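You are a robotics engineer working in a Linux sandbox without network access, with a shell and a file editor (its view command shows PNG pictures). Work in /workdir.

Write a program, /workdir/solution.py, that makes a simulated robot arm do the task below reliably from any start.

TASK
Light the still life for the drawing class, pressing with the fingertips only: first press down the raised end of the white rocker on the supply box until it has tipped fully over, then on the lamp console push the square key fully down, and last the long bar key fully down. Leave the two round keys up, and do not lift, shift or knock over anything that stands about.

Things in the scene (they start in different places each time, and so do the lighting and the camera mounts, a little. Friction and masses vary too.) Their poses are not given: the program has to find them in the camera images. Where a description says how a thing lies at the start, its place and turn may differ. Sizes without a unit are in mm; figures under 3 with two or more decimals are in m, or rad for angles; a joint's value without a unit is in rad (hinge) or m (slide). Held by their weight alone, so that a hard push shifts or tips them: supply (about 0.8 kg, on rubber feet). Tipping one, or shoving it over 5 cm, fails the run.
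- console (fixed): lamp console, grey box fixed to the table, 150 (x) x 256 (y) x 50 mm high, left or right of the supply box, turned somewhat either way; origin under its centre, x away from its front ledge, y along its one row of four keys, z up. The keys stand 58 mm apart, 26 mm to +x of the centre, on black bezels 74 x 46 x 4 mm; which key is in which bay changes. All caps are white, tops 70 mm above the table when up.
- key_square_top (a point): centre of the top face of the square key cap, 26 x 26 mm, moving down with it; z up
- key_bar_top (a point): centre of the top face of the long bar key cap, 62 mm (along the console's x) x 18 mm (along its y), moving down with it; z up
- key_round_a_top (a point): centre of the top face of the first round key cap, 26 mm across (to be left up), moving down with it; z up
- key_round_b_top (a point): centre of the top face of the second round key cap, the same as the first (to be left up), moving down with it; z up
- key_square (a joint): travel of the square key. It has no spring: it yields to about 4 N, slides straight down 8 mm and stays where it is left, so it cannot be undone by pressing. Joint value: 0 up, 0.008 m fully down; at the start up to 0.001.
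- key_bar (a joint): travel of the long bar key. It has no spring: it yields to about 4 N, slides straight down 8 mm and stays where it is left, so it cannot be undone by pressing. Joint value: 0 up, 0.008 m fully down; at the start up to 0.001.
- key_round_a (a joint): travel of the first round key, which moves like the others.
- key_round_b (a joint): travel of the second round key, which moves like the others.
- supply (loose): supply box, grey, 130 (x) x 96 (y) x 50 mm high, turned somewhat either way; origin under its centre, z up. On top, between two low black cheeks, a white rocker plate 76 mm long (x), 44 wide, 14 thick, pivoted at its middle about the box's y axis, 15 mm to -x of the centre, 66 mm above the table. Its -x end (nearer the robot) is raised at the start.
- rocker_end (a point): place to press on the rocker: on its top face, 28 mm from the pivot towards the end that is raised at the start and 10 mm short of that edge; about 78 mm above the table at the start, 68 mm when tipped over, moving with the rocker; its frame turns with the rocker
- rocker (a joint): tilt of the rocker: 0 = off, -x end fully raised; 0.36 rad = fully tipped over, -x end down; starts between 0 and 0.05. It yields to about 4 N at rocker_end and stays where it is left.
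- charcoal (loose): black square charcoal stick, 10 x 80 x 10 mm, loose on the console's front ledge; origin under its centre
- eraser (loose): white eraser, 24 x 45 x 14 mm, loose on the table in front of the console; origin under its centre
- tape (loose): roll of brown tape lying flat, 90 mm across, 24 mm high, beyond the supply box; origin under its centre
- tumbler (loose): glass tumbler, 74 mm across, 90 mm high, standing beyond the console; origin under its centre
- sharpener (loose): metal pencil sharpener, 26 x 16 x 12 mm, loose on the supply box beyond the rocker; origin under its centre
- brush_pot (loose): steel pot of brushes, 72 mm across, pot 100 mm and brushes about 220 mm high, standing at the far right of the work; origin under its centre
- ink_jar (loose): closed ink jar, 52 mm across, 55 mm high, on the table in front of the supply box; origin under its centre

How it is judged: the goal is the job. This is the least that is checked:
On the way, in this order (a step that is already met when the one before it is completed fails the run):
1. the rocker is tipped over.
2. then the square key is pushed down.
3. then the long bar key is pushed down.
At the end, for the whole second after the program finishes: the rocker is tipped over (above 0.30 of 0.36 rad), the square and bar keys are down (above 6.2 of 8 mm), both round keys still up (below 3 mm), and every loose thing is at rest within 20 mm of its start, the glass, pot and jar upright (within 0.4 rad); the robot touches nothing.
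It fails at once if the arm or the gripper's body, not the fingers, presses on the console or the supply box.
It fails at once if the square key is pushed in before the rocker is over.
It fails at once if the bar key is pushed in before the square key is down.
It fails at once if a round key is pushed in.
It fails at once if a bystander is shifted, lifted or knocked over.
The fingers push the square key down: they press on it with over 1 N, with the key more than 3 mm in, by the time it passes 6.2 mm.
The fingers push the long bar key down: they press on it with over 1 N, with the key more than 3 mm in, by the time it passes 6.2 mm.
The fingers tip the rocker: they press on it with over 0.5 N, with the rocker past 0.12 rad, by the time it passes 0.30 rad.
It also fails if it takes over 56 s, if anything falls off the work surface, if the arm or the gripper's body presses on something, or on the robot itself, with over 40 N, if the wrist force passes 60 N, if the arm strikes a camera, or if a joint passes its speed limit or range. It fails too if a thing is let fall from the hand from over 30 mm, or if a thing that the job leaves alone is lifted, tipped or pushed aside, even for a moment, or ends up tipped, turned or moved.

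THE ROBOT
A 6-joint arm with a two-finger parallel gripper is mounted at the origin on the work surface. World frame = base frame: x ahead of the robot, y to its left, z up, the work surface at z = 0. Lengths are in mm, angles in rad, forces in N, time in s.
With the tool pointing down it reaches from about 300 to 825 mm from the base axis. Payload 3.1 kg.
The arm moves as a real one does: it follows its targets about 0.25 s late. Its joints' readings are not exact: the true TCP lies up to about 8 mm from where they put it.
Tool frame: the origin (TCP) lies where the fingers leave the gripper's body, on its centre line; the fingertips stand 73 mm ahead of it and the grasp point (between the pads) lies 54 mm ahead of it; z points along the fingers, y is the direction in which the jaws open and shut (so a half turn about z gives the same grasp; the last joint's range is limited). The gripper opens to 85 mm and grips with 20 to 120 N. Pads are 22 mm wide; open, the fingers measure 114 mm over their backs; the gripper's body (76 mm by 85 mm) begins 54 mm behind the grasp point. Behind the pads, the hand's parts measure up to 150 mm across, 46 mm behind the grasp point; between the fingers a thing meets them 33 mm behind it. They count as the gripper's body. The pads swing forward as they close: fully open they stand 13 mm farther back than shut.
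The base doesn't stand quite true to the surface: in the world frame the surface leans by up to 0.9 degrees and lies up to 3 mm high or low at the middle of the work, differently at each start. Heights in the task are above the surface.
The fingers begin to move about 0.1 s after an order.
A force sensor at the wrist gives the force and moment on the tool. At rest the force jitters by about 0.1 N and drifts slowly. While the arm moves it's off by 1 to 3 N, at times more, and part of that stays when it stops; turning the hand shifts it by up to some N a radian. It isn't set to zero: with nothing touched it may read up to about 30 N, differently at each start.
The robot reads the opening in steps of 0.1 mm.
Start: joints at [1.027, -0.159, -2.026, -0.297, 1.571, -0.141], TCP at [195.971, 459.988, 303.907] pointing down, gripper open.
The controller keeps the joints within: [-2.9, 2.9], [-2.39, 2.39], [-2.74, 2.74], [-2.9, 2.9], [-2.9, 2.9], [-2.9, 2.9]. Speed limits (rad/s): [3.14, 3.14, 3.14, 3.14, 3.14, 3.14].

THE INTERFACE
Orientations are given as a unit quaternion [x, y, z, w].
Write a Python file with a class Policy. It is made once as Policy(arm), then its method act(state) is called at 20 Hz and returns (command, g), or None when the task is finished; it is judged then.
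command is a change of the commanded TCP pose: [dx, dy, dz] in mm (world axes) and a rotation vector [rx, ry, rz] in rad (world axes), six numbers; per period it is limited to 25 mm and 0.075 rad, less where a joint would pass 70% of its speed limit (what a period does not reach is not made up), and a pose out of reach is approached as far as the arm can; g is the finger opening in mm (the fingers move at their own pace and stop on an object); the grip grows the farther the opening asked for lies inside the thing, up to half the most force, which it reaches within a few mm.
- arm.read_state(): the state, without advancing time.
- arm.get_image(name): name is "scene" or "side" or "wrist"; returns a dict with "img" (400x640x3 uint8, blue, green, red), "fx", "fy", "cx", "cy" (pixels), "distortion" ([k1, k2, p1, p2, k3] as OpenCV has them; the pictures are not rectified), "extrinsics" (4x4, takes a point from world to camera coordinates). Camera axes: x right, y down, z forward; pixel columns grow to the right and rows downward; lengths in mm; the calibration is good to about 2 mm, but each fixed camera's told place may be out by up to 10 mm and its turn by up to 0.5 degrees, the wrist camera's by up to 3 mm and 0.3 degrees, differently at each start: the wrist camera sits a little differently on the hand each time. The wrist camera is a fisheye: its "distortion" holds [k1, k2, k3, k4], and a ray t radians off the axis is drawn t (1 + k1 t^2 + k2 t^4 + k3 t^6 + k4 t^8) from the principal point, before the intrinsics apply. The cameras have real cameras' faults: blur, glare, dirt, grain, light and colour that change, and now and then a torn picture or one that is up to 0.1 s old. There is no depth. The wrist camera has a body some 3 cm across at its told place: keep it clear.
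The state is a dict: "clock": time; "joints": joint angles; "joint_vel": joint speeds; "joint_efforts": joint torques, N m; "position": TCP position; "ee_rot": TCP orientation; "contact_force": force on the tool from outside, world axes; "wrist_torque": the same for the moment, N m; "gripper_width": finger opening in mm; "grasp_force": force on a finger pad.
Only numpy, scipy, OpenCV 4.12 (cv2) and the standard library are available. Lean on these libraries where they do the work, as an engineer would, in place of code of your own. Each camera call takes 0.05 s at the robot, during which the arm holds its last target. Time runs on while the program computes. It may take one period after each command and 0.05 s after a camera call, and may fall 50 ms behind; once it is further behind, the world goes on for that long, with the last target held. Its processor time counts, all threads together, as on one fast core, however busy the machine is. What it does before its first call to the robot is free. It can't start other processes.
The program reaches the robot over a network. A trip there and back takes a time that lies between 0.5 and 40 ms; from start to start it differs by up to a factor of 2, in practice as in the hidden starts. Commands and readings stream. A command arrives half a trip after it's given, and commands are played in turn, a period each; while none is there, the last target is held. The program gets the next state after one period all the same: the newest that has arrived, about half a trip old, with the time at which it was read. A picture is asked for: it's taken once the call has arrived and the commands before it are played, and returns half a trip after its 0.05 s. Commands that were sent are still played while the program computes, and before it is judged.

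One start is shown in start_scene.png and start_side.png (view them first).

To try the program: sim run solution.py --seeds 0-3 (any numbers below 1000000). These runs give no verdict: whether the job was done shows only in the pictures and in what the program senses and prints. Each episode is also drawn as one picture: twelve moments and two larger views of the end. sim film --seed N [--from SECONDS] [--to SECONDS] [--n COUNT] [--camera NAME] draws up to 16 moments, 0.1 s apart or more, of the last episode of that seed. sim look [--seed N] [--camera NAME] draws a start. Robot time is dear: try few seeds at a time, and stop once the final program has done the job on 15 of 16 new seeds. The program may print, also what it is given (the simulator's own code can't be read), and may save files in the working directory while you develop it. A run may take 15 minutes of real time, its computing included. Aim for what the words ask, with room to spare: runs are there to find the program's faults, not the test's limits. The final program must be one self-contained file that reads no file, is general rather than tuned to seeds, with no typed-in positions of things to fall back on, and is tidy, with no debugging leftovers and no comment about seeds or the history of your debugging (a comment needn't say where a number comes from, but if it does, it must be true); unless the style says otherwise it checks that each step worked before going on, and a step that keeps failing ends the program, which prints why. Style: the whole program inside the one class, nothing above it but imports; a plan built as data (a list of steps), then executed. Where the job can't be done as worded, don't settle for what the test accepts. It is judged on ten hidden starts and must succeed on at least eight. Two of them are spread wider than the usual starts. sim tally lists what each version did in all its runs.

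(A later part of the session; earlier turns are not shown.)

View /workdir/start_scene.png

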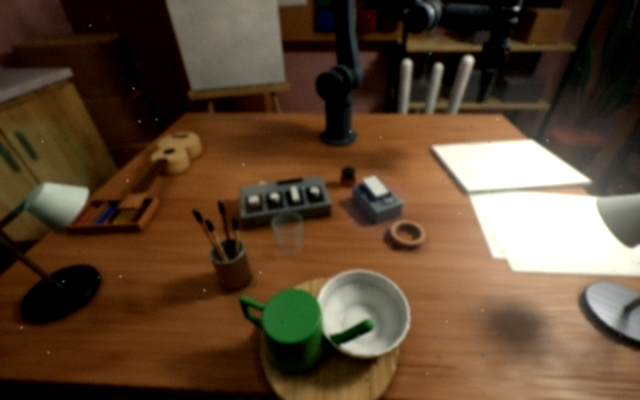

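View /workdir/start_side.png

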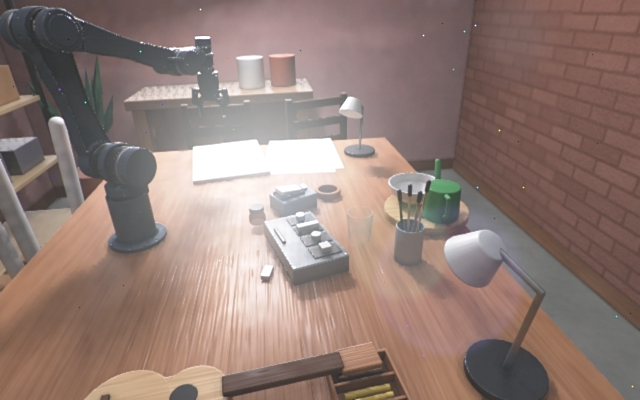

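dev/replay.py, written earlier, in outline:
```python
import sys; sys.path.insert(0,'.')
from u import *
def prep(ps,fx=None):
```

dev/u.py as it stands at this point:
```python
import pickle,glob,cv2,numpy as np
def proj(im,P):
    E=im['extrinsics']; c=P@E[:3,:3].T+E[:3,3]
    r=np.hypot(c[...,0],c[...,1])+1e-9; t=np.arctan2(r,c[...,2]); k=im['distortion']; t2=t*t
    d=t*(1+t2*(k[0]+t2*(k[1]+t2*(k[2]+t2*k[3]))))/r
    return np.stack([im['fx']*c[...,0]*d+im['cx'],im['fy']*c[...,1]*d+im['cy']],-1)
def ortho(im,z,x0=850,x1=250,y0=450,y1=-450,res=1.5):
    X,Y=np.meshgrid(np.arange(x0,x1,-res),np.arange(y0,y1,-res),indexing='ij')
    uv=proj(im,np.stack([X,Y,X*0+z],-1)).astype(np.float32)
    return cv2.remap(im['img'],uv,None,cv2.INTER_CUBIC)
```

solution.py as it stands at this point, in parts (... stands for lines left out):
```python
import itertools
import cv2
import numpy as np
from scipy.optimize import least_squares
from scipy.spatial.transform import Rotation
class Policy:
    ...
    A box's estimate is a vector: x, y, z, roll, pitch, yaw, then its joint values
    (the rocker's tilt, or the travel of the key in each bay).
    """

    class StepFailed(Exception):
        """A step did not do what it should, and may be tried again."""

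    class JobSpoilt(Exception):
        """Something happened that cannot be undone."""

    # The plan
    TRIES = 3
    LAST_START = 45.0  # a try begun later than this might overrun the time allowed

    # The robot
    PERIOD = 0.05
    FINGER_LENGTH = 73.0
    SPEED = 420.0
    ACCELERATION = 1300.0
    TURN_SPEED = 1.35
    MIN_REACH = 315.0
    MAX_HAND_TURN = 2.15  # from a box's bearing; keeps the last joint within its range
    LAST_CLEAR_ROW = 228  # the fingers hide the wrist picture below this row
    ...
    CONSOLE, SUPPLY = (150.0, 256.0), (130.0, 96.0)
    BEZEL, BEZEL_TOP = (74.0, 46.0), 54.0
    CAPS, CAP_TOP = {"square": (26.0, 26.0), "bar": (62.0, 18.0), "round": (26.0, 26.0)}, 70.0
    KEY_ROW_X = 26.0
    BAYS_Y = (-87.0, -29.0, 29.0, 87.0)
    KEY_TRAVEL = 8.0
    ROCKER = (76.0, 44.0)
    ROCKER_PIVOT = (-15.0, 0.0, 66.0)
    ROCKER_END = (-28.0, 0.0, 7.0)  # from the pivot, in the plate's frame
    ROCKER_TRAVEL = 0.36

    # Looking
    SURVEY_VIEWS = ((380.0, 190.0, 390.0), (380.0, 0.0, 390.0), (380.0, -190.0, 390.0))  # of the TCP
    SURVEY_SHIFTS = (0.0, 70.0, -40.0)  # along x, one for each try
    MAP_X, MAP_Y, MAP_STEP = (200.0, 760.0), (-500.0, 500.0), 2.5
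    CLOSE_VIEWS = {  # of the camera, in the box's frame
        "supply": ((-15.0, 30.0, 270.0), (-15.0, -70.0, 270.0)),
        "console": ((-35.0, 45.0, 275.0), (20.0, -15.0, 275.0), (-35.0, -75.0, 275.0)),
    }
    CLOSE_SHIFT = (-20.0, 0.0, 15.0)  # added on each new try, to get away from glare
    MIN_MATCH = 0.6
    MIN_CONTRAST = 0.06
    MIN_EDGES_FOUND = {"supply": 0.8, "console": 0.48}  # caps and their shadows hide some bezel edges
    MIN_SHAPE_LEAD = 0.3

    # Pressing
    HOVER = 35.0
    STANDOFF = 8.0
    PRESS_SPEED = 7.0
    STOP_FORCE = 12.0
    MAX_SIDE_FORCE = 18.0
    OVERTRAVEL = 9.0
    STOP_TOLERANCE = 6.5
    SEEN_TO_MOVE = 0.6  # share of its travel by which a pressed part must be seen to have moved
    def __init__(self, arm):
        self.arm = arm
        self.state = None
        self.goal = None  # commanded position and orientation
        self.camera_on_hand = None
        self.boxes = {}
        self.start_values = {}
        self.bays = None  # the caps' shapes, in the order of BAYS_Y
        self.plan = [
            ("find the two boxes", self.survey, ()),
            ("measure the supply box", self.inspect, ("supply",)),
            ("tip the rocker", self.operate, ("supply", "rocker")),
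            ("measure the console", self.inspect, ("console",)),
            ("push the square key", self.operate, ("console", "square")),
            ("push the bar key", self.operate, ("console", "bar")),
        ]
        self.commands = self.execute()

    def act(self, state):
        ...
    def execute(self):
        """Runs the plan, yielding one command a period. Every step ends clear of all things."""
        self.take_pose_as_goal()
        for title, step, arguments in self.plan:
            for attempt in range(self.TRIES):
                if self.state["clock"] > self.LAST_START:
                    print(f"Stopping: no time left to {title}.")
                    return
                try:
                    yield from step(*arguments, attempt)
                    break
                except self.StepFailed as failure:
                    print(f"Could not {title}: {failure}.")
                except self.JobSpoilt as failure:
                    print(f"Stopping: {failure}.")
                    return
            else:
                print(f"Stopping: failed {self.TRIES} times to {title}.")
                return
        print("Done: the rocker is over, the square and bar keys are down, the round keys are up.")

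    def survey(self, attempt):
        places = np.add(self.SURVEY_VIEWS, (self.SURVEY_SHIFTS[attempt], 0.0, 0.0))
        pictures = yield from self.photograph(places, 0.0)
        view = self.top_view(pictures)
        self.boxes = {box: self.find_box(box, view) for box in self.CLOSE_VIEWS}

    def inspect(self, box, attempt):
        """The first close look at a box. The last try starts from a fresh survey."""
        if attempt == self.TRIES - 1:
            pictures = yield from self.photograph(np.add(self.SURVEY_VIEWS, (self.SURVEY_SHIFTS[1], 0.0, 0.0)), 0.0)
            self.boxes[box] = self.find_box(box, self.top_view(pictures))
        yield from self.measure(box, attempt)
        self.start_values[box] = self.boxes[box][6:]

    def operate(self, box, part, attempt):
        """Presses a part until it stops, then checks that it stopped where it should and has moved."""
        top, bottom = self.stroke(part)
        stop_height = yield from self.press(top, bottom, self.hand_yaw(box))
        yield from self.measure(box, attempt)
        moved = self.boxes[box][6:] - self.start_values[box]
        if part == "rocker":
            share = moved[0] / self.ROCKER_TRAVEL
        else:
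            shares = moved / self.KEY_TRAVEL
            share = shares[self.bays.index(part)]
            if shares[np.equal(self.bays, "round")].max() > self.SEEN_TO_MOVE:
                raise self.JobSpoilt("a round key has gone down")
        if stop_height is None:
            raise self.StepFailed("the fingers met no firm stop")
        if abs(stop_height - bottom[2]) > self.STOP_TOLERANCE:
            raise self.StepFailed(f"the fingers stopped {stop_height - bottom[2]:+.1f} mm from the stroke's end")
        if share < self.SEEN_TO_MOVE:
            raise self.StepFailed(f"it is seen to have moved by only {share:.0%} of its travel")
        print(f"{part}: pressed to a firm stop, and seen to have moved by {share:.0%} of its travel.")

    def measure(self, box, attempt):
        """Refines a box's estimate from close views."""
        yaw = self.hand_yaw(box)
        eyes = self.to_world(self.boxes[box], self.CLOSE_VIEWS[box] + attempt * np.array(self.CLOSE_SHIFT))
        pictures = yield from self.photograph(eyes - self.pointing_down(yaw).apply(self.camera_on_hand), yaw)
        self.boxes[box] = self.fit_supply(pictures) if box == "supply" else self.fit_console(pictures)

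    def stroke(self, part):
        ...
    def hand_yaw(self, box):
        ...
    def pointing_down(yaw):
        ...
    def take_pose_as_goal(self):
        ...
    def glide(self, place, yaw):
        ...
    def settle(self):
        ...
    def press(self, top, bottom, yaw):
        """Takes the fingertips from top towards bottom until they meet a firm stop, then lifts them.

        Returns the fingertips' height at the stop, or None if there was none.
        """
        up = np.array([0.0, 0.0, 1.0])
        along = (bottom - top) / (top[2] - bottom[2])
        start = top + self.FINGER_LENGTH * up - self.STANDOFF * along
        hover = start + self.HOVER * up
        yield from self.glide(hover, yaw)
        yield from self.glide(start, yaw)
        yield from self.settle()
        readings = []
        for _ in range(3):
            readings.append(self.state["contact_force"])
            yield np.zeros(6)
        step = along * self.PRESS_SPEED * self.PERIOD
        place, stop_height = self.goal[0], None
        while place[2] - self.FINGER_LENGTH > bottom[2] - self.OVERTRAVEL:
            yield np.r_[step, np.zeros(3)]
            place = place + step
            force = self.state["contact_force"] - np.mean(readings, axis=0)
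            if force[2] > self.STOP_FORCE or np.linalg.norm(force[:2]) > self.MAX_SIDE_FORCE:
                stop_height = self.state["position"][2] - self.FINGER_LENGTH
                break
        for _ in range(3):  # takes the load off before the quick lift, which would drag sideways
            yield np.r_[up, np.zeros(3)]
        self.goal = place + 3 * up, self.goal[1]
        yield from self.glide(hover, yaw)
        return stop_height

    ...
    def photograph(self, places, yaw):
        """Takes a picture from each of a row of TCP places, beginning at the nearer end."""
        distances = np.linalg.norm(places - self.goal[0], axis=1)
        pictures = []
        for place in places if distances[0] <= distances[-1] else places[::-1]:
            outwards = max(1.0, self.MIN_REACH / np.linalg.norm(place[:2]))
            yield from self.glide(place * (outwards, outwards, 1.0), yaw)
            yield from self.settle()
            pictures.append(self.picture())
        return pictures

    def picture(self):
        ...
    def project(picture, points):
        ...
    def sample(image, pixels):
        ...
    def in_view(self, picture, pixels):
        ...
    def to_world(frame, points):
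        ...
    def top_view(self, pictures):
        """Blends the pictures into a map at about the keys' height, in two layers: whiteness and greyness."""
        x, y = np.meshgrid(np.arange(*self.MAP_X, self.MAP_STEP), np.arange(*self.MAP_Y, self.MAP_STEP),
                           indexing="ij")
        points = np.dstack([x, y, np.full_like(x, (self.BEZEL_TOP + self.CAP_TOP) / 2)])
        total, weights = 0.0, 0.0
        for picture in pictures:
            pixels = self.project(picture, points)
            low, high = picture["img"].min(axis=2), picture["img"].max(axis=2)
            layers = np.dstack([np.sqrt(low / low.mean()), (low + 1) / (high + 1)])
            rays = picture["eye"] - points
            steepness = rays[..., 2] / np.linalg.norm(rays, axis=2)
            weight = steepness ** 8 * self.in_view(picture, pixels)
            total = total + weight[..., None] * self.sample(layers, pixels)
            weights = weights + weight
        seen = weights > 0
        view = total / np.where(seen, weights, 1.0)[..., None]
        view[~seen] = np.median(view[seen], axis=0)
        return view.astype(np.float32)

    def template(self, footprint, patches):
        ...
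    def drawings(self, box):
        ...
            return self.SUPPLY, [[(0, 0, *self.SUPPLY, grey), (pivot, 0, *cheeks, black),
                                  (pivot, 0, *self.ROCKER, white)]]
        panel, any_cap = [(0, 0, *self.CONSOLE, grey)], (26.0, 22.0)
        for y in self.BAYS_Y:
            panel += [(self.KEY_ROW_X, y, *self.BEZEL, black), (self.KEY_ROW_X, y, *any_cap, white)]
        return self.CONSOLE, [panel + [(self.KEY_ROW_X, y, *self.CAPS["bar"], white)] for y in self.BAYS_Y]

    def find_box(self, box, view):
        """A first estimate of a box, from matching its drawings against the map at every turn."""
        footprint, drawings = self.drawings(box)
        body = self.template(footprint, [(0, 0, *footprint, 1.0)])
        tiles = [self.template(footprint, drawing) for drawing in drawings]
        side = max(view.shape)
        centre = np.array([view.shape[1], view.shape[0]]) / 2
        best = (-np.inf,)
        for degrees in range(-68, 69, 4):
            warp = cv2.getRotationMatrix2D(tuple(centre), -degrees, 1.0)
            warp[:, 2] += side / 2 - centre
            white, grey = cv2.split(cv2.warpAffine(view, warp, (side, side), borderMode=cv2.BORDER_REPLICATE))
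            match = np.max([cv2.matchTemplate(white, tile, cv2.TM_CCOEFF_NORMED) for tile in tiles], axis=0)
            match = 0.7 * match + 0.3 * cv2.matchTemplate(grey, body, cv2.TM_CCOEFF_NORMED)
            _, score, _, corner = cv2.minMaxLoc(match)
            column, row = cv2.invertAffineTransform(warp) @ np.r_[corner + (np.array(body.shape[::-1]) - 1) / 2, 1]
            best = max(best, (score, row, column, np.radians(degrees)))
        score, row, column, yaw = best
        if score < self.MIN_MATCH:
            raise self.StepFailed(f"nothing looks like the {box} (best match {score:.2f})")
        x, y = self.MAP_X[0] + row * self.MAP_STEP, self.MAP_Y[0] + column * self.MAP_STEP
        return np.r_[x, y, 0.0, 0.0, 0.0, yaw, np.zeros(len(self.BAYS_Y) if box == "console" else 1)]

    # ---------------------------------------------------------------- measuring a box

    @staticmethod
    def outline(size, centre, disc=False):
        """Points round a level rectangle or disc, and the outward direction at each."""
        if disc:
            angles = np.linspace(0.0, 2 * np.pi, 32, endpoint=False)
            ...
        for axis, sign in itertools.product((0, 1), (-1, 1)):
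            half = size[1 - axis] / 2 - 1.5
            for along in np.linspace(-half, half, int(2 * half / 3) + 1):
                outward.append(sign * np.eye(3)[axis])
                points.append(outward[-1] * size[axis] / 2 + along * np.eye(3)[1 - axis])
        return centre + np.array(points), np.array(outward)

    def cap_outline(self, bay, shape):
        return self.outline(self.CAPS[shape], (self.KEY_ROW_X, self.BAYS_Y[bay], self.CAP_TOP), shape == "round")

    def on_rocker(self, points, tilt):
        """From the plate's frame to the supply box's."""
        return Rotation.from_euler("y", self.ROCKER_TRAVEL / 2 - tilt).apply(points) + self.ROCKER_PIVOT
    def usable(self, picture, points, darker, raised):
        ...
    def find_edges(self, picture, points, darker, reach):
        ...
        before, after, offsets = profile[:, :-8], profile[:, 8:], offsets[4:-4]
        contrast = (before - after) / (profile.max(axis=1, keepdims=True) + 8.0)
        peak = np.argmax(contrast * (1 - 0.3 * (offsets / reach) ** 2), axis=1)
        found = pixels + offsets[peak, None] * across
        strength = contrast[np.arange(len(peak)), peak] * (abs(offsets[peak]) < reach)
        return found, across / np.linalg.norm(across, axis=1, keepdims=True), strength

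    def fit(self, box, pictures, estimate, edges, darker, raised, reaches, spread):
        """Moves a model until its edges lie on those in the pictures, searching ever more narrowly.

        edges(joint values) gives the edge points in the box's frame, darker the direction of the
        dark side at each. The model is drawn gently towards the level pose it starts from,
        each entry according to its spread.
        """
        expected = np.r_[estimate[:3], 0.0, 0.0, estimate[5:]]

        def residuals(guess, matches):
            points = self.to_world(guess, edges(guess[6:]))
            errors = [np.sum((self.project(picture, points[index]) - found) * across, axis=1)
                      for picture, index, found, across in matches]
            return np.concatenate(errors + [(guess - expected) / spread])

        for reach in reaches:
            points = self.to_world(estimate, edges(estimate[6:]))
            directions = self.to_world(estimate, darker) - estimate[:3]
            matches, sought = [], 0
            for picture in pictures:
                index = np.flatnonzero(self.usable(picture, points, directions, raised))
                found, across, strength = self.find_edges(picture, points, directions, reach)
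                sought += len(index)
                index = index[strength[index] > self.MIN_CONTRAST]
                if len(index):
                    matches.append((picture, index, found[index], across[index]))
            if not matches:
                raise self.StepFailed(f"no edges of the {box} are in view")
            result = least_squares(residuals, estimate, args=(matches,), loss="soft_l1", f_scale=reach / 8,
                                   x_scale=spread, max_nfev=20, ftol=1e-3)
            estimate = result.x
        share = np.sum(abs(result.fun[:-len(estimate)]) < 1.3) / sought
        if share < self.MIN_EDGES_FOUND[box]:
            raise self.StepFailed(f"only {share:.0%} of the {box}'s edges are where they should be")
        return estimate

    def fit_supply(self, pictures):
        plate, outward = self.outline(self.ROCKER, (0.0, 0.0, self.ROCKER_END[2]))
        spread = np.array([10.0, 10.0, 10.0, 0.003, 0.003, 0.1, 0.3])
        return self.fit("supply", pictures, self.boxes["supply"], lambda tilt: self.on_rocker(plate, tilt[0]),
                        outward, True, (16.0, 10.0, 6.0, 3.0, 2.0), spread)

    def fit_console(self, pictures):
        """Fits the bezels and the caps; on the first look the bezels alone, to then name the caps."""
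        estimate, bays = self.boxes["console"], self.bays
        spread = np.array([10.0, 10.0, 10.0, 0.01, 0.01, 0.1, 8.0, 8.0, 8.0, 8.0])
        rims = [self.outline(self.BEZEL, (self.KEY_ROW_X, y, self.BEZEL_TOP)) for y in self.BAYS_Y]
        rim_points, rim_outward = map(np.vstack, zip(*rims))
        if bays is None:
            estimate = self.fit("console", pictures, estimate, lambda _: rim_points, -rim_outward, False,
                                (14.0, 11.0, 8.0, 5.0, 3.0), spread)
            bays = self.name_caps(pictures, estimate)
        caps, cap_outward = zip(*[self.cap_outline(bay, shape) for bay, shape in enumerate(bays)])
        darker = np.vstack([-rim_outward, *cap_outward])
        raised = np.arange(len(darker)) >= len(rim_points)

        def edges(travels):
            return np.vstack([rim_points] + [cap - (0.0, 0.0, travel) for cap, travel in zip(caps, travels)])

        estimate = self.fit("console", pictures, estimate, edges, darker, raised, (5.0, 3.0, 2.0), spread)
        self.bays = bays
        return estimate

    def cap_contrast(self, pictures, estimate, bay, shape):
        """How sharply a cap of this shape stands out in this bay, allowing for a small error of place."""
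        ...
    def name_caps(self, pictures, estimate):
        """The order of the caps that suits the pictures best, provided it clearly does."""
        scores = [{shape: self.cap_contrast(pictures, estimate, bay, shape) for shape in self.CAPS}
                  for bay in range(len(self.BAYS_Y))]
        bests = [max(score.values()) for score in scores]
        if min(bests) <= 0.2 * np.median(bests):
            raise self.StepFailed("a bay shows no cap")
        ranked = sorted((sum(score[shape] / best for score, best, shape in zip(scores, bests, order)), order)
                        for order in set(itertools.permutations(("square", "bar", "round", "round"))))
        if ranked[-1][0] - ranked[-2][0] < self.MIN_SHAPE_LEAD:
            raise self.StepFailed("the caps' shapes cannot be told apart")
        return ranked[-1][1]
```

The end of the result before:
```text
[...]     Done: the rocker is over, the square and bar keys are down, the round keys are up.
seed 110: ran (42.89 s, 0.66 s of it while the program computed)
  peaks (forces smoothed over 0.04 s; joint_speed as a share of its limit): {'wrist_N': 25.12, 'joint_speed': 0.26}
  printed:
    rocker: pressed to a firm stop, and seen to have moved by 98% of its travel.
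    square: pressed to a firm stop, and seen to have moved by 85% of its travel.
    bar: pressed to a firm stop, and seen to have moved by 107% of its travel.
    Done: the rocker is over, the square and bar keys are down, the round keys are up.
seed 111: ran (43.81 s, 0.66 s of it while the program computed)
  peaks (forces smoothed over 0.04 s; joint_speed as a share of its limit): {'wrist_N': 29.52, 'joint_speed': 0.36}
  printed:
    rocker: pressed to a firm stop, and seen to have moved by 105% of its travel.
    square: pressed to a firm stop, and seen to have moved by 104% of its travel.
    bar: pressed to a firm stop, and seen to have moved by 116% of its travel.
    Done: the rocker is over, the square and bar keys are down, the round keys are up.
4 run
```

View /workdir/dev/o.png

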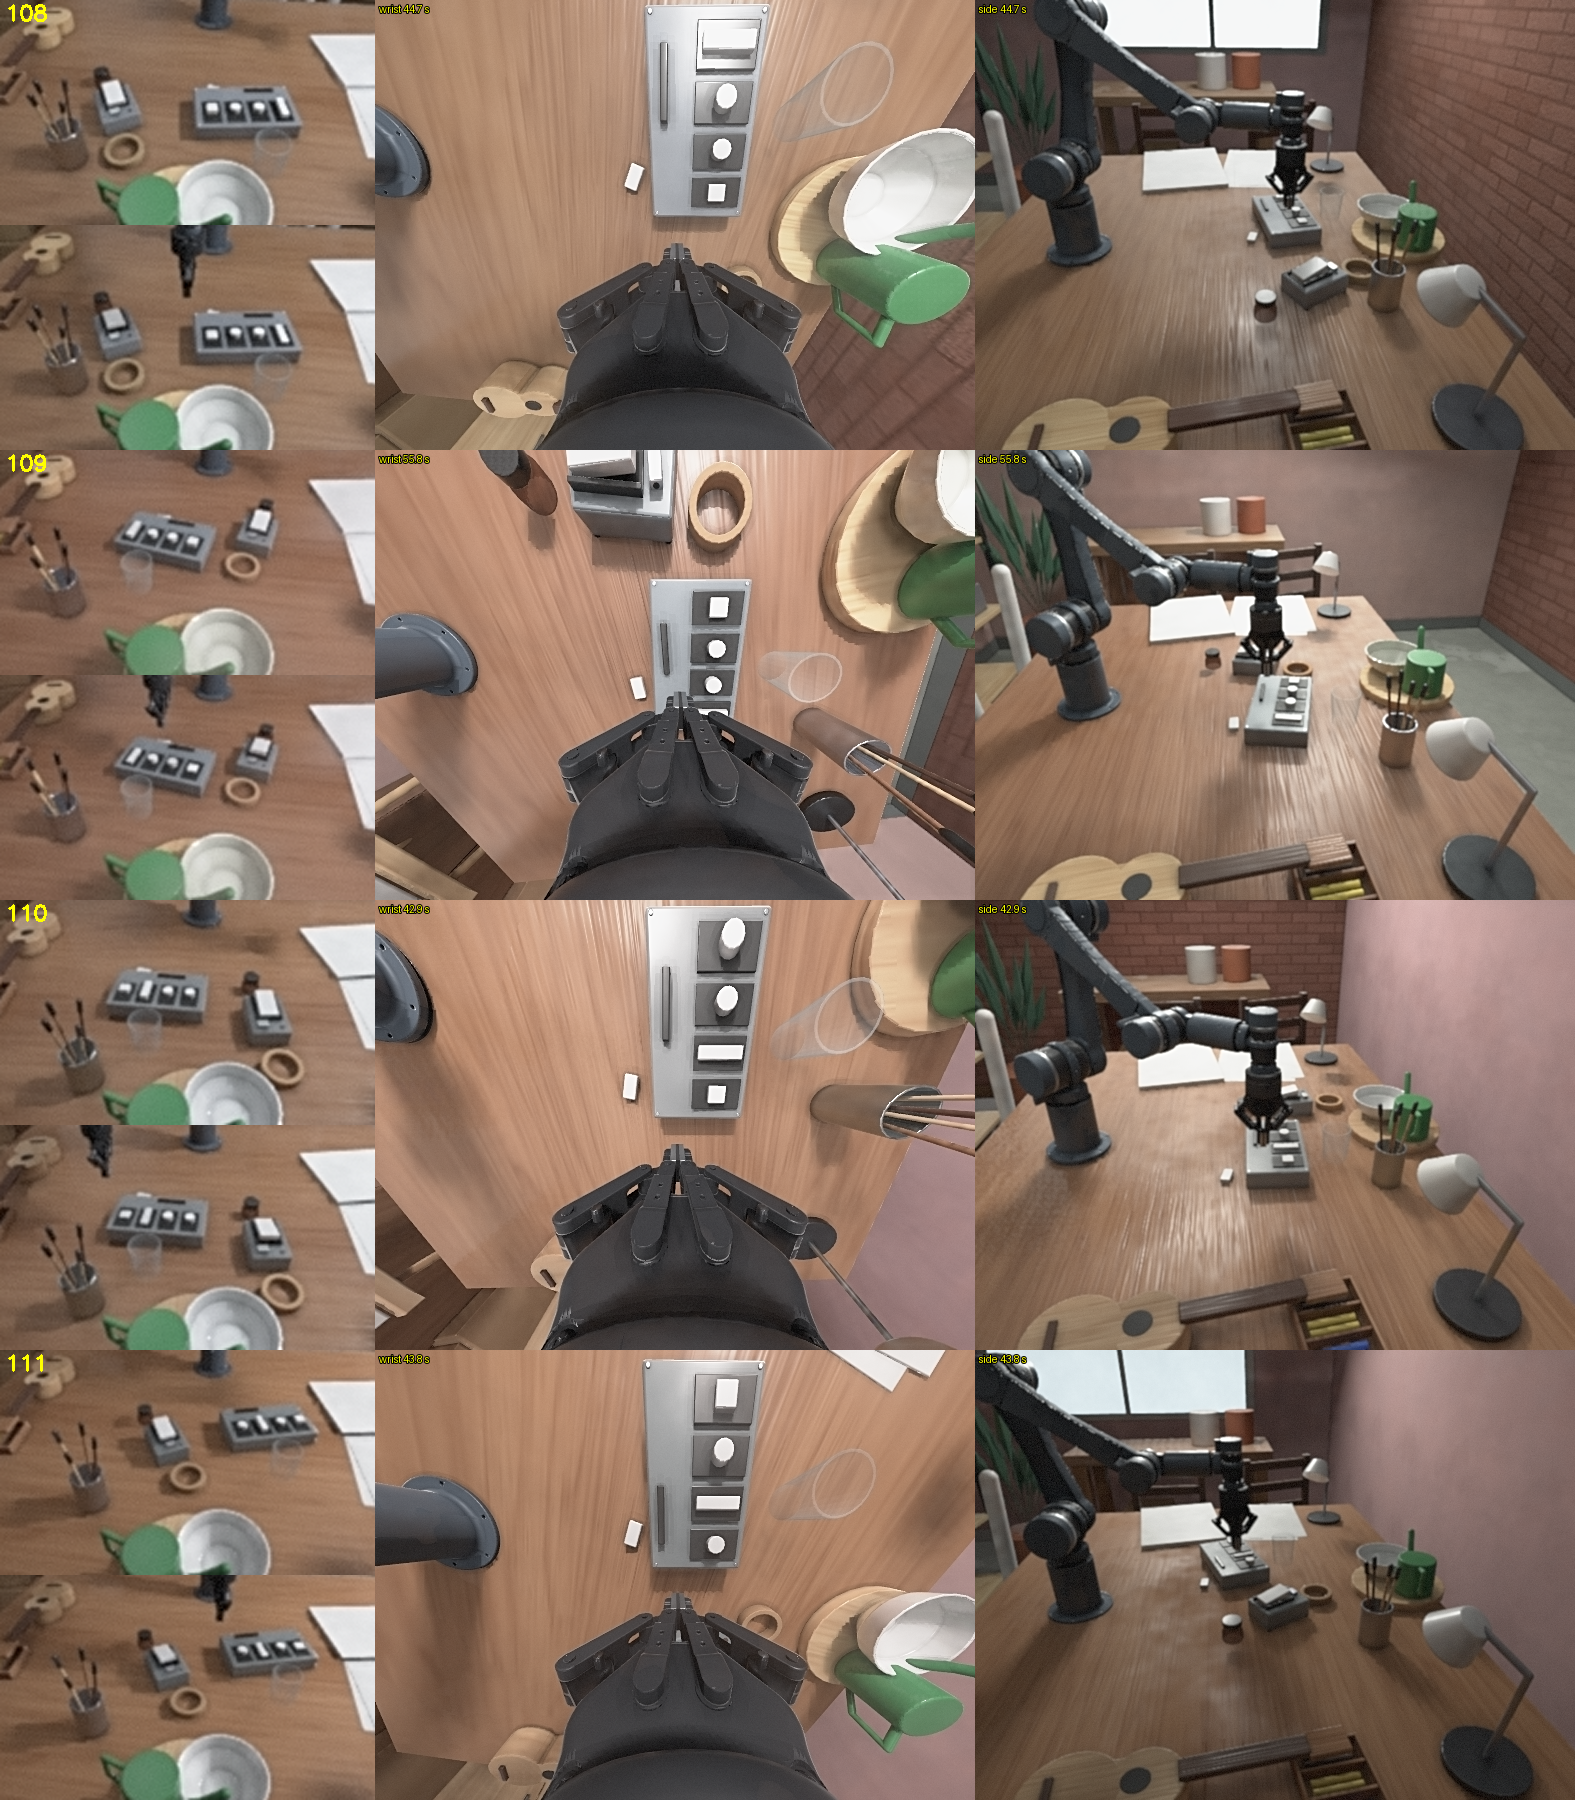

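```bash
cd /workdir; cat solution.py dev/wrap.py | sed 's/data\/c_/data\/d_/' > dev/run.py; sim run dev/run.py --seeds 108-109 | grep -v drawn; python3 dev/replay.py dev/data/d_*; cat > dev/show3.py <<'E'
from replay import *
rows=[]
for f in sys.argv[1:]:
    calls,tr=pickle.load(open(f,'rb'))
    for c in calls: print(c[0],c[4],c[2].get('supply'))
    rows.append(np.hstack([p['img'] for p in calls[0][1]]))
    v=Policy(None).top_view(prep(calls[0][1])); v=cv2.resize(np.hstack([v[...,0]*110,v[...,1]*250]),None,fx=1.6,fy=1.6); t=np.zeros((400,1280,3),np.uint8); t[:v.shape[0]]=v.clip(0,255)[...,None]
    rows.append(np.hstack([t,calls[1][1][0]['img']]))
cv2.imwrite('dev/o.png',np.vstack(rows))
E
python3 dev/show3.py dev/data/d_*
```

View /workdir/dev/o.png

```text
seed 108: ran (44.75 s, 0.69 s of it while the program computed)
  peaks (forces smoothed over 0.04 s; joint_speed as a share of its limit): {'wrist_N': 24.17, 'joint_speed': 0.39}
  printed:
      stop error 1.7 at 16.7917
    rocker: pressed to a firm stop, and seen to have moved by 94% of its travel.
      stop error -0.2 at 29.8583
    square: pressed to a firm stop, and seen to have moved by 117% of its travel.
      stop error 0.3 at 39.175
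    bar: pressed to a firm stop, and seen to have moved by 102% of its travel.
    Done: the rocker is over, the square and bar keys are down, the round keys are up.
    /workdir/dev/data/d_1799214017078.pkl ('square', 'round', 'round', 'bar') [ 598.47 -217.57   -0.82    0.     -0.      0.54    0.38] [562.96 111.59   2.76   0.    -0.01   0.16  11.13   3.03   1.95   9.32]
seed 109: ran (55.9 s, 0.89 s of it while the program computed)
  peaks (forces smoothed over 0.04 s; joint_speed as a share of its limit): {'wrist_N': 24.94, 'joint_speed': 0.42}
  printed:
    Could not measure the supply box: only 30% of the supply's edges are where they should be.
    Could not measure the supply box: only 31% of the supply's edges are where they should be.
      stop error -0.9 at 27.075
    rocker: pressed to a firm stop, and seen to have moved by 91% of its travel.
      stop error -1.7 at 40.0417
    square: pressed to a firm stop, and seen to have moved by 101% of its travel.
      stop error -2.0 at 49.7167
    bar: pressed to a firm stop, and seen to have moved by 91% of its travel.
    Done: the rocker is over, the square and bar keys are down, the round keys are up.
    /workdir/dev/data/d_1799214028654.pkl ('bar', 'round', 'round', 'square') [461.   155.99  -1.19   0.    -0.    -0.28   0.37] [ 513.66 -105.14    3.55   -0.01   -0.01   -0.2    10.57    2.66    0.41    9.03]
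2 run
017078 srrb sup 0.80/0.48 con 0.81/0.60 e1.00 d4[0.04] e1.00 d1[0.38] e0.75 lead1.12 min0.64 e0.87 d6[1.66 1.98 1.27 1.19] e0.85 d0[10.99  2.36  1.51  1.49] e0.83 d1[11.13  3.03  1.95  9.32]
028654  sup 0.66/0.63 con 0.72/0.55 e0.30 FAIL only 30% of the supply's edges are where they should be
find 5.3917 None
supply 11.325 [ 594.33 -215.99    0.      0.      0.      0.56    0.  ]
supply 19.6167 [ 597.71 -217.94   -1.02    0.      0.      0.54    0.04]
console 24.4917 [ 598.47 -217.57   -0.82    0.     -0.      0.54    0.38]
console 33.85 [ 598.47 -217.57   -0.82    0.     -0.      0.54    0.38]
console 43.225 [ 598.47 -217.57   -0.82    0.     -0.      0.54    0.38]
find 5.3917 None
supply 9.3167 [ 667.88 -161.37    0.      0.      0.     -1.19    0.  ]
supply 11.8667 [ 667.88 -161.37    0.      0.      0.     -1.19    0.  ]
find 17.0417 [ 667.88 -161.37    0.      0.      0.     -1.19    0.  ]
supply 21.1583 [458.85 153.01   0.     0.     0.    -0.28   0.  ]
supply 29.5417 [459.57 156.24  -0.34  -0.    -0.    -0.28   0.05]
console 33.8917 [461.   155.99  -1.19   0.    -0.    -0.28   0.37]
console 44.1417 [461.   155.99  -1.19   0.    -0.    -0.28   0.37]
console 54.3667 [461.   155.99  -1.19   0.    -0.    -0.28   0.37]
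```

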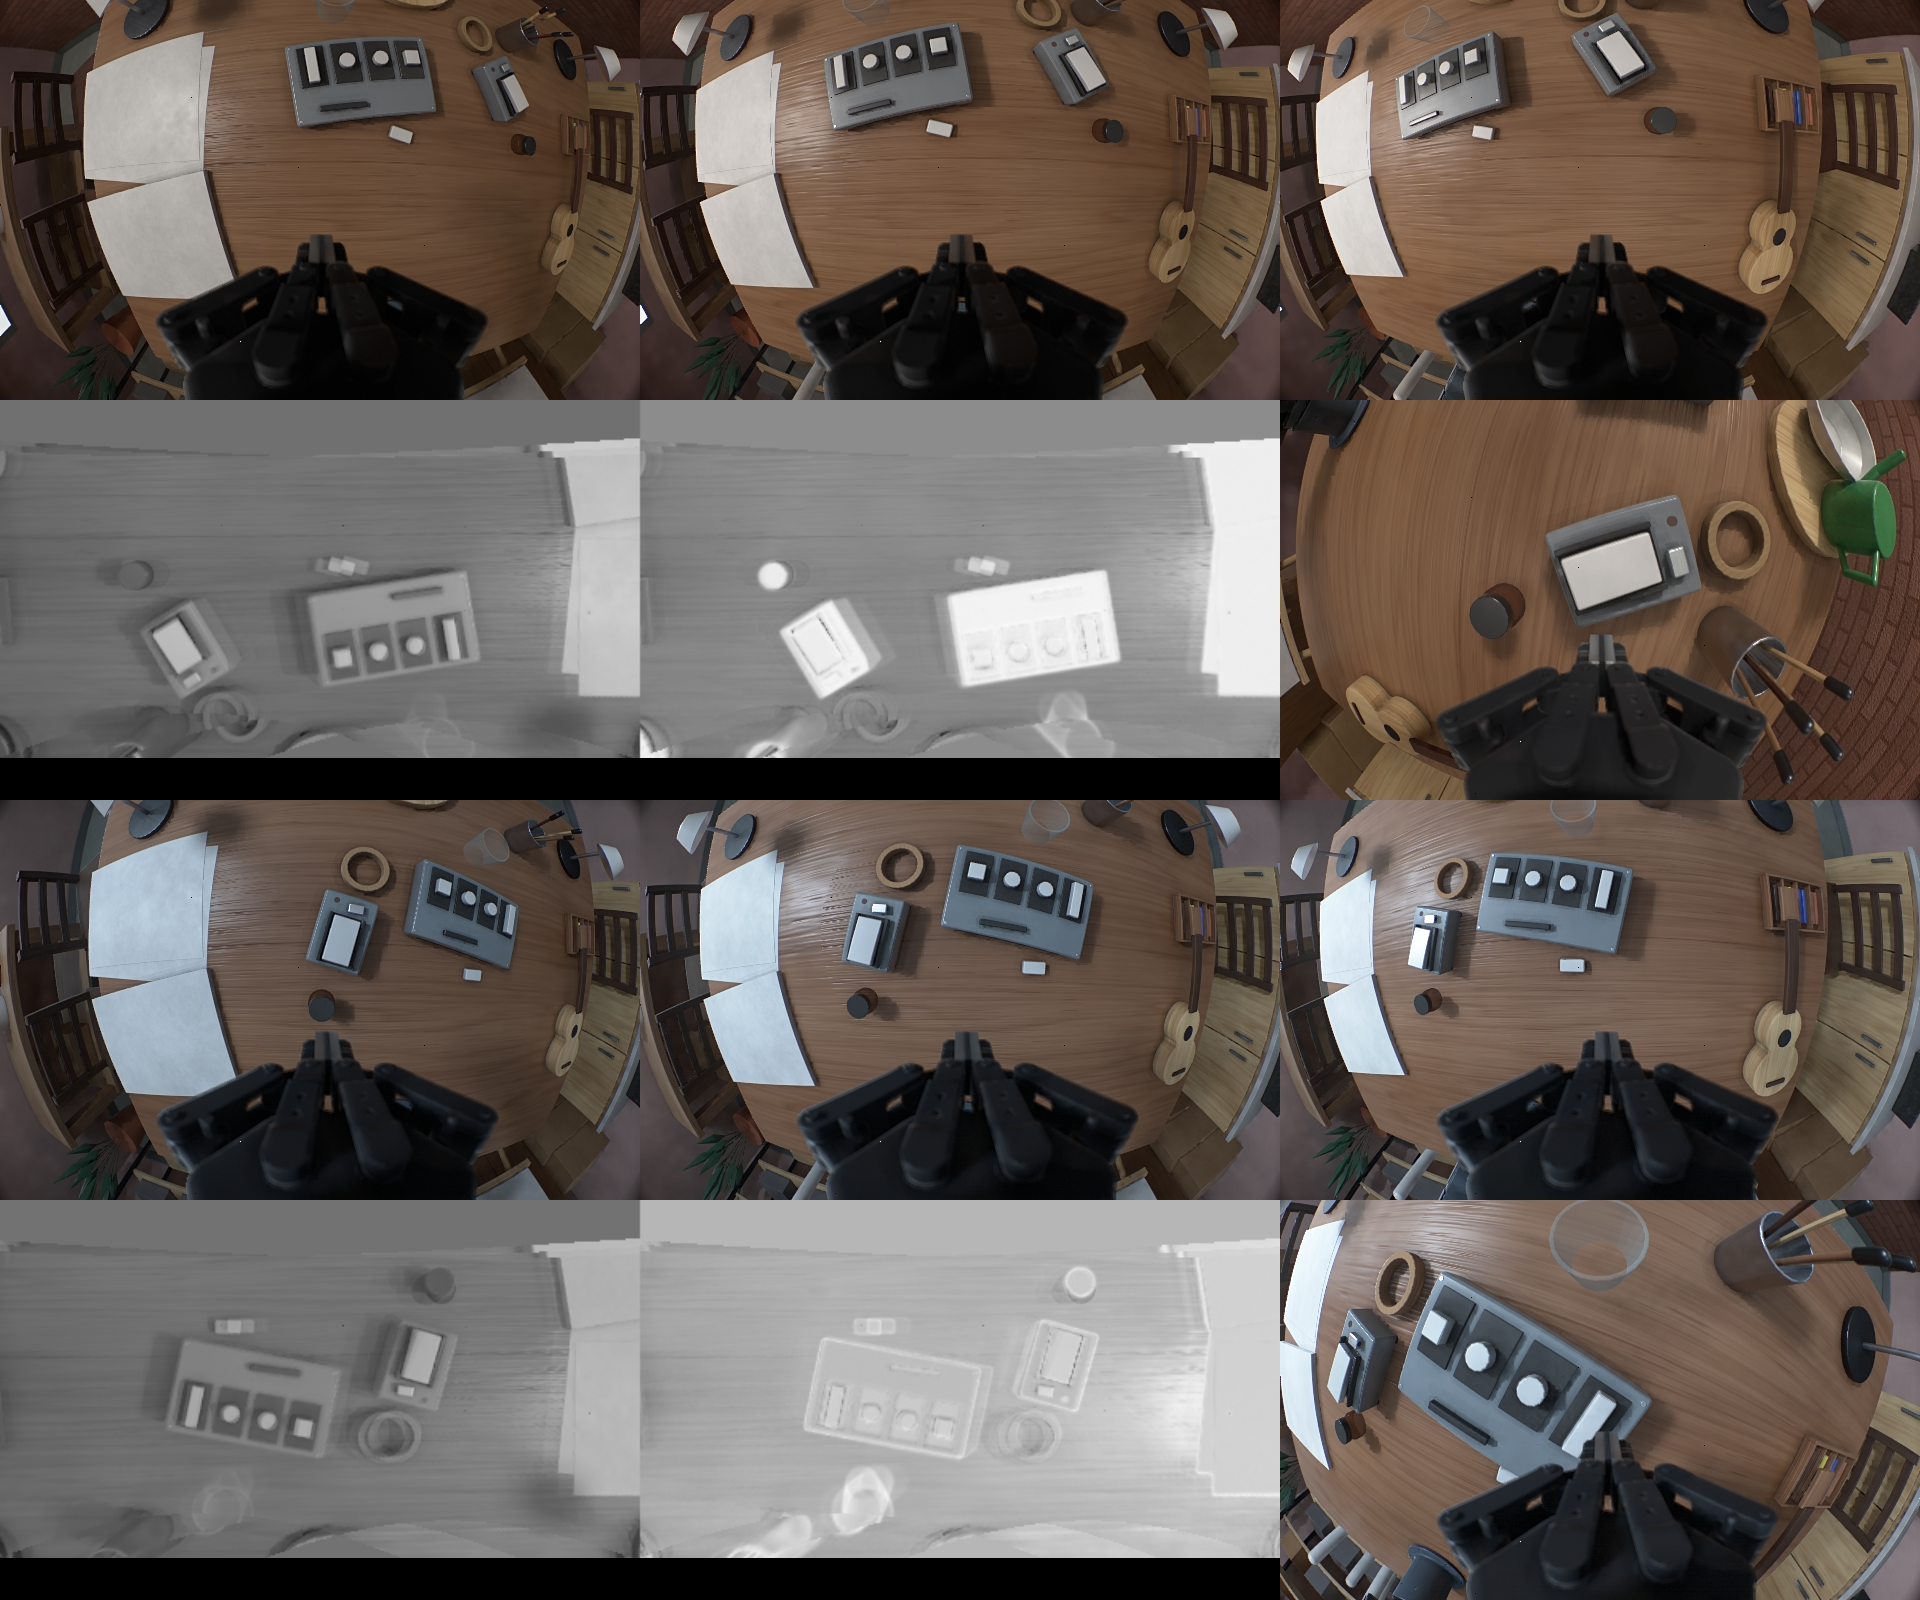

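```bash
cd /workdir; python3 - <<'E'
s=open('solution.py').read()
def rep(a,b):
    global s
    assert s.count(a)==1,a
    s=s.replace(a,b)
rep('''    class JobSpoilt(Exception):
        """Something happened that cannot be undone."""''','''    class GiveUp(Exception):
        """Trying again cannot help."""''')
rep("except self.JobSpoilt as failure:\n                    print(f\"Stopping: {failure}.\")","except self.GiveUp as failure:\n                    print(f\"Stopping while trying to {title}: {failure}.\")")
rep("raise self.JobSpoilt(","raise self.GiveUp(")
rep("LAST_START = 45.0  # a try begun later than this might overrun the time allowed","LAST_START = 49.0  # a press or a look begun later than this might overrun the time allowed")
rep('''                if self.state["clock"] > self.LAST_START:
                    print(f"Stopping: no time left to {title}.")
                    return
''','')
rep('''    def survey(self, attempt):
        places = np.add(self.SURVEY_VIEWS, (self.SURVEY_SHIFTS[attempt], 0.0, 0.0))
        pictures = yield from self.photograph(places, 0.0)
        view = self.top_view(pictures)
        self.boxes = {box: self.find_box(box, view) for box in self.CLOSE_VIEWS}
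''','''    def check_time(self, action):
        if self.state["clock"] > self.LAST_START:
            raise self.GiveUp(f"no time is left to {action}")

    def survey(self, boxes, attempt):
        """Finds boxes from high above the work."""
        places = np.add(self.SURVEY_VIEWS, (self.SURVEY_SHIFTS[attempt], 0.0, 0.0))
        pictures = yield from self.photograph(places, 0.0)
        view = self.top_view(pictures)
        for box in boxes:
            self.boxes[box] = self.find_box(box, view, pictures)
''')
rep('("find the two boxes", self.survey, ()),','("find the two boxes", self.survey, (("supply", "console"),)),')
rep('''            pictures = yield from self.photograph(np.add(self.SURVEY_VIEWS, (self.SURVEY_SHIFTS[1], 0.0, 0.0)), 0.0)
            self.boxes[box] = self.find_box(box, self.top_view(pictures))
''','''            yield from self.survey((box,), 1)
''')
rep('''        self.boxes[box] = self.fit_supply(pictures) if box == "supply" else self.fit_console(pictures)
''','''        fit = self.fit_supply if box == "supply" else self.fit_console
        self.boxes[box] = fit(pictures, self.boxes[box])
''')
rep('''        up = np.array([0.0, 0.0, 1.0])
''','''        self.check_time("press")
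        up = np.array([0.0, 0.0, 1.0])
''')
rep('''        distances = np.linalg.norm(places''','''        self.check_time("look")
        distances = np.linalg.norm(places''')
rep("((380.0, 190.0, 390.0), (380.0, 0.0, 390.0), (380.0, -190.0, 390.0))","((390.0, 190.0, 405.0), (390.0, 0.0, 405.0), (390.0, -190.0, 405.0))")
rep("MIN_MATCH = 0.6\n","MIN_MATCH = 0.5\n    MATCHES_TRIED = 5\n")
rep('''        """Blends the pictures into a map at about the keys' height, in two layers: whiteness and greyness."""''',
'''        """Blends the pictures into a map at about the keys' height.

        Its layers are the brightness in blue, where wood is dark, and the log of blue over red,
        which sets grey off from wood whatever the colour of the light.
        """''')
rep('''            low, high = picture["img"].min(axis=2), picture["img"].max(axis=2)
            layers = np.dstack([np.sqrt(low / low.mean()), (low + 1) / (high + 1)])
''','''            blue, _, red = cv2.split(picture["img"] + 4.0)
            layers = np.dstack([np.sqrt(blue / blue.mean()), np.log(blue / red)])
''')
a=s.index("    def find_box("); b=s.index("    # ---------------------------------------------------------------- measuring")
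s=s[:a]+'''    def matches(self, box, view):
        """The places (x, y, yaw) where the map looks like a box, best first."""
        footprint, drawings = self.drawings(box)
        body = self.template(footprint, [(0, 0, *footprint, 1.0)])
        tiles = [self.template(footprint, drawing) for drawing in drawings]
        side = max(view.shape)
        centre = np.array([view.shape[1], view.shape[0]]) / 2
        peaks = []
        for degrees in range(-68, 69, 4):
            warp = cv2.getRotationMatrix2D(tuple(centre), -degrees, 1.0)
            warp[:, 2] += side / 2 - centre
            bright, tint = cv2.split(cv2.warpAffine(view, warp, (side, side), borderMode=cv2.BORDER_REPLICATE))
            match = np.max([cv2.matchTemplate(bright, tile, cv2.TM_CCOEFF_NORMED) for tile in tiles], axis=0)
            match = 0.7 * match + 0.3 * cv2.matchTemplate(tint, body, cv2.TM_CCOEFF_NORMED)
            _, score, _, corner = cv2.minMaxLoc(match)
            column, row = cv2.invertAffineTransform(warp) @ np.r_[corner + (np.array(body.shape[::-1]) - 1) / 2, 1]
            x, y = self.MAP_X[0] + row * self.MAP_STEP, self.MAP_Y[0] + column * self.MAP_STEP
            peaks.append((score, x, y, np.radians(degrees)))
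        places = []
        for score, x, y, yaw in sorted(peaks, reverse=True):
            if score > self.MIN_MATCH and all(np.hypot(x - other[0], y - other[1]) > 30.0 for other in places):
                places.append((x, y, yaw))
        return places

    def find_box(self, box, view, pictures):
        """A first estimate of a box: the best match on the map whose edges are also there in the pictures."""
        fit, joints = (self.fit_supply, 1) if box == "supply" else (self.fit_bezels, len(self.BAYS_Y))
        for x, y, yaw in self.matches(box, view)[:self.MATCHES_TRIED]:
            try:
                return fit(pictures, np.r_[x, y, 0.0, 0.0, 0.0, yaw, np.zeros(joints)])
            except self.StepFailed:
                continue
        raise self.StepFailed(f"nothing in view looks like the {box}")

'''+s[b:]
rep("def fit(self, box, pictures, estimate, edges, darker, raised, reaches, spread):","def fit(self, box, pictures, estimate, edges, darker, raised, reaches):")
rep('''The model is drawn gently towards the level pose it starts from,
        each entry according to its spread.
        """
''','''The model is drawn gently towards the level pose it starts from.
        """
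        spread = np.array(self.SPREADS[box])
''')
rep('''    MIN_SHAPE_LEAD''','''    SPREADS = {  # how far each entry of an estimate may well be out before a fit
        "supply": (10.0, 10.0, 10.0, 0.003, 0.003, 0.1, 0.3),
        "console": (10.0, 10.0, 10.0, 0.01, 0.01, 0.1, 8.0, 8.0, 8.0, 8.0),
    }
    MIN_SHAPE_LEAD''')
a=s.index("    def fit_supply("); b=s.index("        caps, cap_outward")
s=s[:a]+'''    def fit_supply(self, pictures, estimate):
        plate, outward = self.outline(self.ROCKER, (0.0, 0.0, self.ROCKER_END[2]))
        return self.fit("supply", pictures, estimate, lambda tilt: self.on_rocker(plate, tilt[0]), outward, True,
                        (16.0, 10.0, 6.0, 3.0, 2.0))

    def fit_bezels(self, pictures, estimate):
        rims, outward = self.bezel_outlines()
        return self.fit("console", pictures, estimate, lambda _: rims, -outward, False, (14.0, 11.0, 8.0, 5.0, 3.0))

    def fit_console(self, pictures, estimate):
        """Fits the bezels and the caps; on the first look the bezels alone, to then name the caps."""
        bays = self.bays
        if bays is None:
            estimate = self.fit_bezels(pictures, estimate)
            bays = self.name_caps(pictures, estimate)
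        rims, rim_outward = self.bezel_outlines()
'''+s[b:]
s=s.replace("rim_points","rims")
rep("raised, (5.0, 3.0, 2.0), spread)","raised, (5.0, 3.0, 2.0))")
rep('''    def cap_outline(''','''    def bezel_outlines(self):
        points, outward = zip(*[self.outline(self.BEZEL, (self.KEY_ROW_X, y, self.BEZEL_TOP)) for y in self.BAYS_Y])
        return np.vstack(points), np.vstack(outward)

    def cap_outline(''')
rep("def matches(self","def likely_places(self"); rep("self.matches(box, view)","self.likely_places(box, view)")
open('solution.py','w').write(s)
E
awk 'length>120' solution.py
cat > dev/coarse.py <<'E'
import sys; sys.path.insert(0,'.')
from u import *
np.set_printoptions(suppress=True, linewidth=170,precision=2)
src=open('solution.py').read()
src=src.replace("        if share < self.MIN_EDGES_FOUND[box]:","        self.share=share\n        if share < self.MIN_EDGES_FOUND[box]:")
src=src.replace("places.append((x, y, yaw))","places.append((x, y, yaw)); self.scores.append(score)").replace("MIN_MATCH = 0.5","MIN_MATCH = 0.35")
ns={}; exec(src,ns); Policy=ns['Policy']
from replay import prep
rng=np.random.default_rng(0); Y,X=np.mgrid[:400,:640]
def blob(s):
    c=rng.uniform([250,40],[400,200]); return np.exp(-((X-c[0])**2+(Y-c[1])**2)/2/s**2)[...,None]
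FX={'none':None,'blue':lambda i:np.clip(i*[1.3,1,.75],0,255),'warm':lambda i:np.clip(i*[.7,1,1.25],0,255),'blur':lambda i:cv2.GaussianBlur(i,(0,0),1.6),
'bright':lambda i:np.clip(i*190/np.median(i[:220,200:440]),0,255),
'dark':lambda i:np.clip(i*25/np.median(i[:220,200:440])+rng.normal(0,3,i.shape),0,255),'glare':lambda i:np.clip(i+130*blob(60),0,255)}
for k,fx in FX.items():
  print('==',k)
  for f in sorted(glob.glob('dev/data/[b-e]_*')):
    calls,tr=pickle.load(open(f,'rb')); ps=prep(calls[0][1],fx); p=Policy(None); v=p.top_view(ps); out=[]
    for box,fit,n in(('supply',p.fit_supply,1),('console',p.fit_bezels,4)):
        ref=calls[-1][2][box]; p.scores=[]; r=[]
        for (x,y,a),s in zip(p.likely_places(box,v)[:3],p.scores):
            p.share=0
            try: e=fit(ps,np.r_[x,y,0,0,0,a,np.zeros(n)]); d='OK d%.0f'%np.linalg.norm((e-ref)[:3])
            except p.StepFailed: d='no'
            r.append('%s%.2f e%.2f %s'%('*' if np.hypot(x-ref[0],y-ref[1])<20 else '',s,p.share,d))
        out.append('%-52s'%', '.join(r))
    print(f[-10:-4],' | '.join(out))
E
python3 dev/coarse.py
```

```text
== none
320162 *0.89 e0.99 OK d5, 0.53 e0.46 no                     | *0.78 e0.88 OK d6                                   
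320775 *0.86 e1.00 OK d7, 0.50 e0.42 no                     | *0.81 e0.91 OK d3                                   
568606 *0.89 e1.00 OK d2, 0.51 e0.46 no                     | *0.77 e0.89 OK d4, 0.36 e0.28 no                    
569502 *0.88 e1.00 OK d2, 0.52 e0.51 no                     | *0.75 e0.85 OK d1                                   
569527 *0.89 e1.00 OK d6                                    | *0.84 e0.85 OK d3                                   
571225 *0.82 e0.98 OK d3, 0.43 e0.72 no                     | *0.76 e0.88 OK d5                                   
017078 *0.81 e1.00 OK d6, 0.48 e0.60 no                     | *0.81 e0.89 OK d4                                   
028654 *0.88 e0.96 OK d4, 0.66 e0.39 no                     | *0.87 e0.91 OK d4                                   
== blue
320162 *0.88 e0.99 OK d5, 0.53 e0.45 no                     | *0.78 e0.88 OK d6                                   
320775 *0.77 e1.00 OK d7, 0.52 e0.18 no, 0.52 e0.42 no      | *0.78 e0.89 OK d3                                   
568606 *0.89 e1.00 OK d2, 0.51 e0.51 no                     | *0.77 e0.89 OK d4, 0.36 e0.29 no                    
569502 *0.88 e1.00 OK d2, 0.53 e0.50 no                     | *0.74 e0.85 OK d1                                   
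569527 *0.89 e1.00 OK d6                                    | *0.84 e0.86 OK d3                                   
571225 *0.81 e0.98 OK d3, 0.43 e0.62 no                     | *0.76 e0.88 OK d5                                   
017078 *0.81 e1.00 OK d6, 0.48 e0.61 no                     | *0.81 e0.89 OK d4                                   
028654 *0.88 e0.96 OK d4, 0.66 e0.39 no                     | *0.86 e0.92 OK d4                                   
== warm
320162 *0.89 e1.00 OK d5, 0.53 e0.45 no                     | *0.79 e0.88 OK d6                                   
320775 *0.85 e0.99 OK d7, 0.49 e0.42 no                     | *0.80 e0.90 OK d3                                   
568606 *0.89 e1.00 OK d2, 0.55 e0.34 no, 0.51 e0.42 no      | *0.77 e0.89 OK d4, 0.36 e0.29 no                    
569502 *0.88 e1.00 OK d2, 0.51 e0.50 no                     | *0.75 e0.84 OK d1                                   
569527 *0.89 e1.00 OK d6                                    | *0.84 e0.85 OK d3                                   
571225 *0.82 e0.97 OK d3                                    | *0.76 e0.88 OK d5                                   
017078 *0.81 e1.00 OK d6, 0.48 e0.60 no                     | *0.81 e0.89 OK d4                                   
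028654 *0.88 e0.93 OK d4, 0.66 e0.07 no                     | *0.87 e0.92 OK d4                                   
== blur
320162 *0.91 e0.99 OK d5, 0.54 e0.00 no, 0.54 e0.00 no      | *0.78 e0.84 OK d7                                   
320775 *0.88 e1.00 OK d7, 0.53 e0.05 no, 0.51 e0.37 no      | *0.81 e0.79 OK d3                                   
568606 *0.90 e0.92 OK d2, 0.53 e0.09 no                     | *0.77 e0.74 OK d4, 0.37 e0.25 no                    
569502 *0.90 e1.00 OK d2, 0.53 e0.47 no                     | *0.75 e0.75 OK d2                                   
569527 *0.90 e0.98 OK d6                                    | *0.84 e0.68 OK d4                                   
571225 *0.84 e0.98 OK d3                                    | *0.76 e0.82 OK d7                                   
017078 *0.83 e0.98 OK d6, 0.50 e0.37 no                     | *0.82 e0.79 OK d4                                   
028654 *0.89 e0.90 OK d4, 0.68 e0.00 no                     | *0.86 e0.88 OK d5                                   
== bright
320162 *0.78 e0.92 OK d6, 0.53 e0.16 no, 0.50 e0.44 no      | *0.74 e0.88 OK d6                                   
320775 *0.80 e0.99 OK d7, 0.52 e0.15 no, 0.51 e0.41 no      | *0.78 e0.89 OK d3                                   
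568606 *0.78 e0.78 no, 0.56 e0.29 no, 0.55 e0.00 no         | *0.71 e0.90 OK d4                                   
569502 *0.80 e1.00 OK d2, 0.58 e0.00 no, 0.54 e0.45 no      | *0.72 e0.81 OK d1                                   
569527 *0.84 e0.99 OK d6, 0.50 e0.32 no                     | *0.81 e0.81 OK d4                                   
571225 *0.70 e0.65 no, 0.48 e0.51 no, 0.40 e0.01 no         | *0.72 e0.89 OK d5                                   
017078 *0.73 e0.99 OK d5, 0.49 e0.58 no, 0.48 e0.17 no      | *0.77 e0.89 OK d4                                   
028654 *0.73 e0.69 no, 0.65 e0.15 no, 0.56 e0.10 no         | *0.80 e0.93 OK d4                                   
== dark
320162 *0.87 e1.00 OK d5, 0.54 e0.46 no                     | *0.77 e0.86 OK d7                                   
320775 *0.85 e1.00 OK d7, 0.49 e0.41 no                     | *0.79 e0.89 OK d3                                   
568606 *0.87 e1.00 OK d3, 0.48 e0.32 no                     | *0.76 e0.88 OK d4                                   
569502 *0.87 e1.00 OK d2, 0.50 e0.50 no                     | *0.73 e0.83 OK d1                                   
569527 *0.88 e1.00 OK d6                                    | *0.82 e0.83 OK d3                                   
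571225 *0.82 e0.98 OK d3                                    | *0.75 e0.88 OK d5                                   
017078 *0.80 e1.00 OK d6, 0.48 e0.62 no                     | *0.80 e0.89 OK d4                                   
028654 *0.87 e0.94 OK d4, 0.58 e0.05 no, 0.45 e0.52 no      | *0.85 e0.91 OK d4                                   
== glare
320162 *0.83 e0.99 OK d5, 0.59 e0.00 no                     | *0.67 e0.86 OK d6                                   
320775 *0.82 e0.96 OK d7, 0.47 e0.41 no                     | *0.71 e0.90 OK d3                                   
568606 *0.86 e1.00 OK d3, 0.48 e0.37 no                     | *0.70 e0.88 OK d4                                   
569502 *0.81 e1.00 OK d2, 0.66 e0.00 no                     | *0.69 e0.84 OK d1                                   
569527 *0.87 e1.00 OK d6, 0.53 e0.00 no                     | *0.81 e0.84 OK d3                                   
571225 *0.77 e0.98 OK d3, 0.46 e0.60 no                     | *0.62 e0.86 OK d5, 0.43 e0.63 OK d56                
017078 *0.75 e0.99 OK d6                                    | *0.76 e0.89 OK d4                                   
028654 *0.76 e0.95 OK d4, 0.60 e0.34 no, 0.47 e0.54 no      | *0.82 e0.90 OK d4
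```

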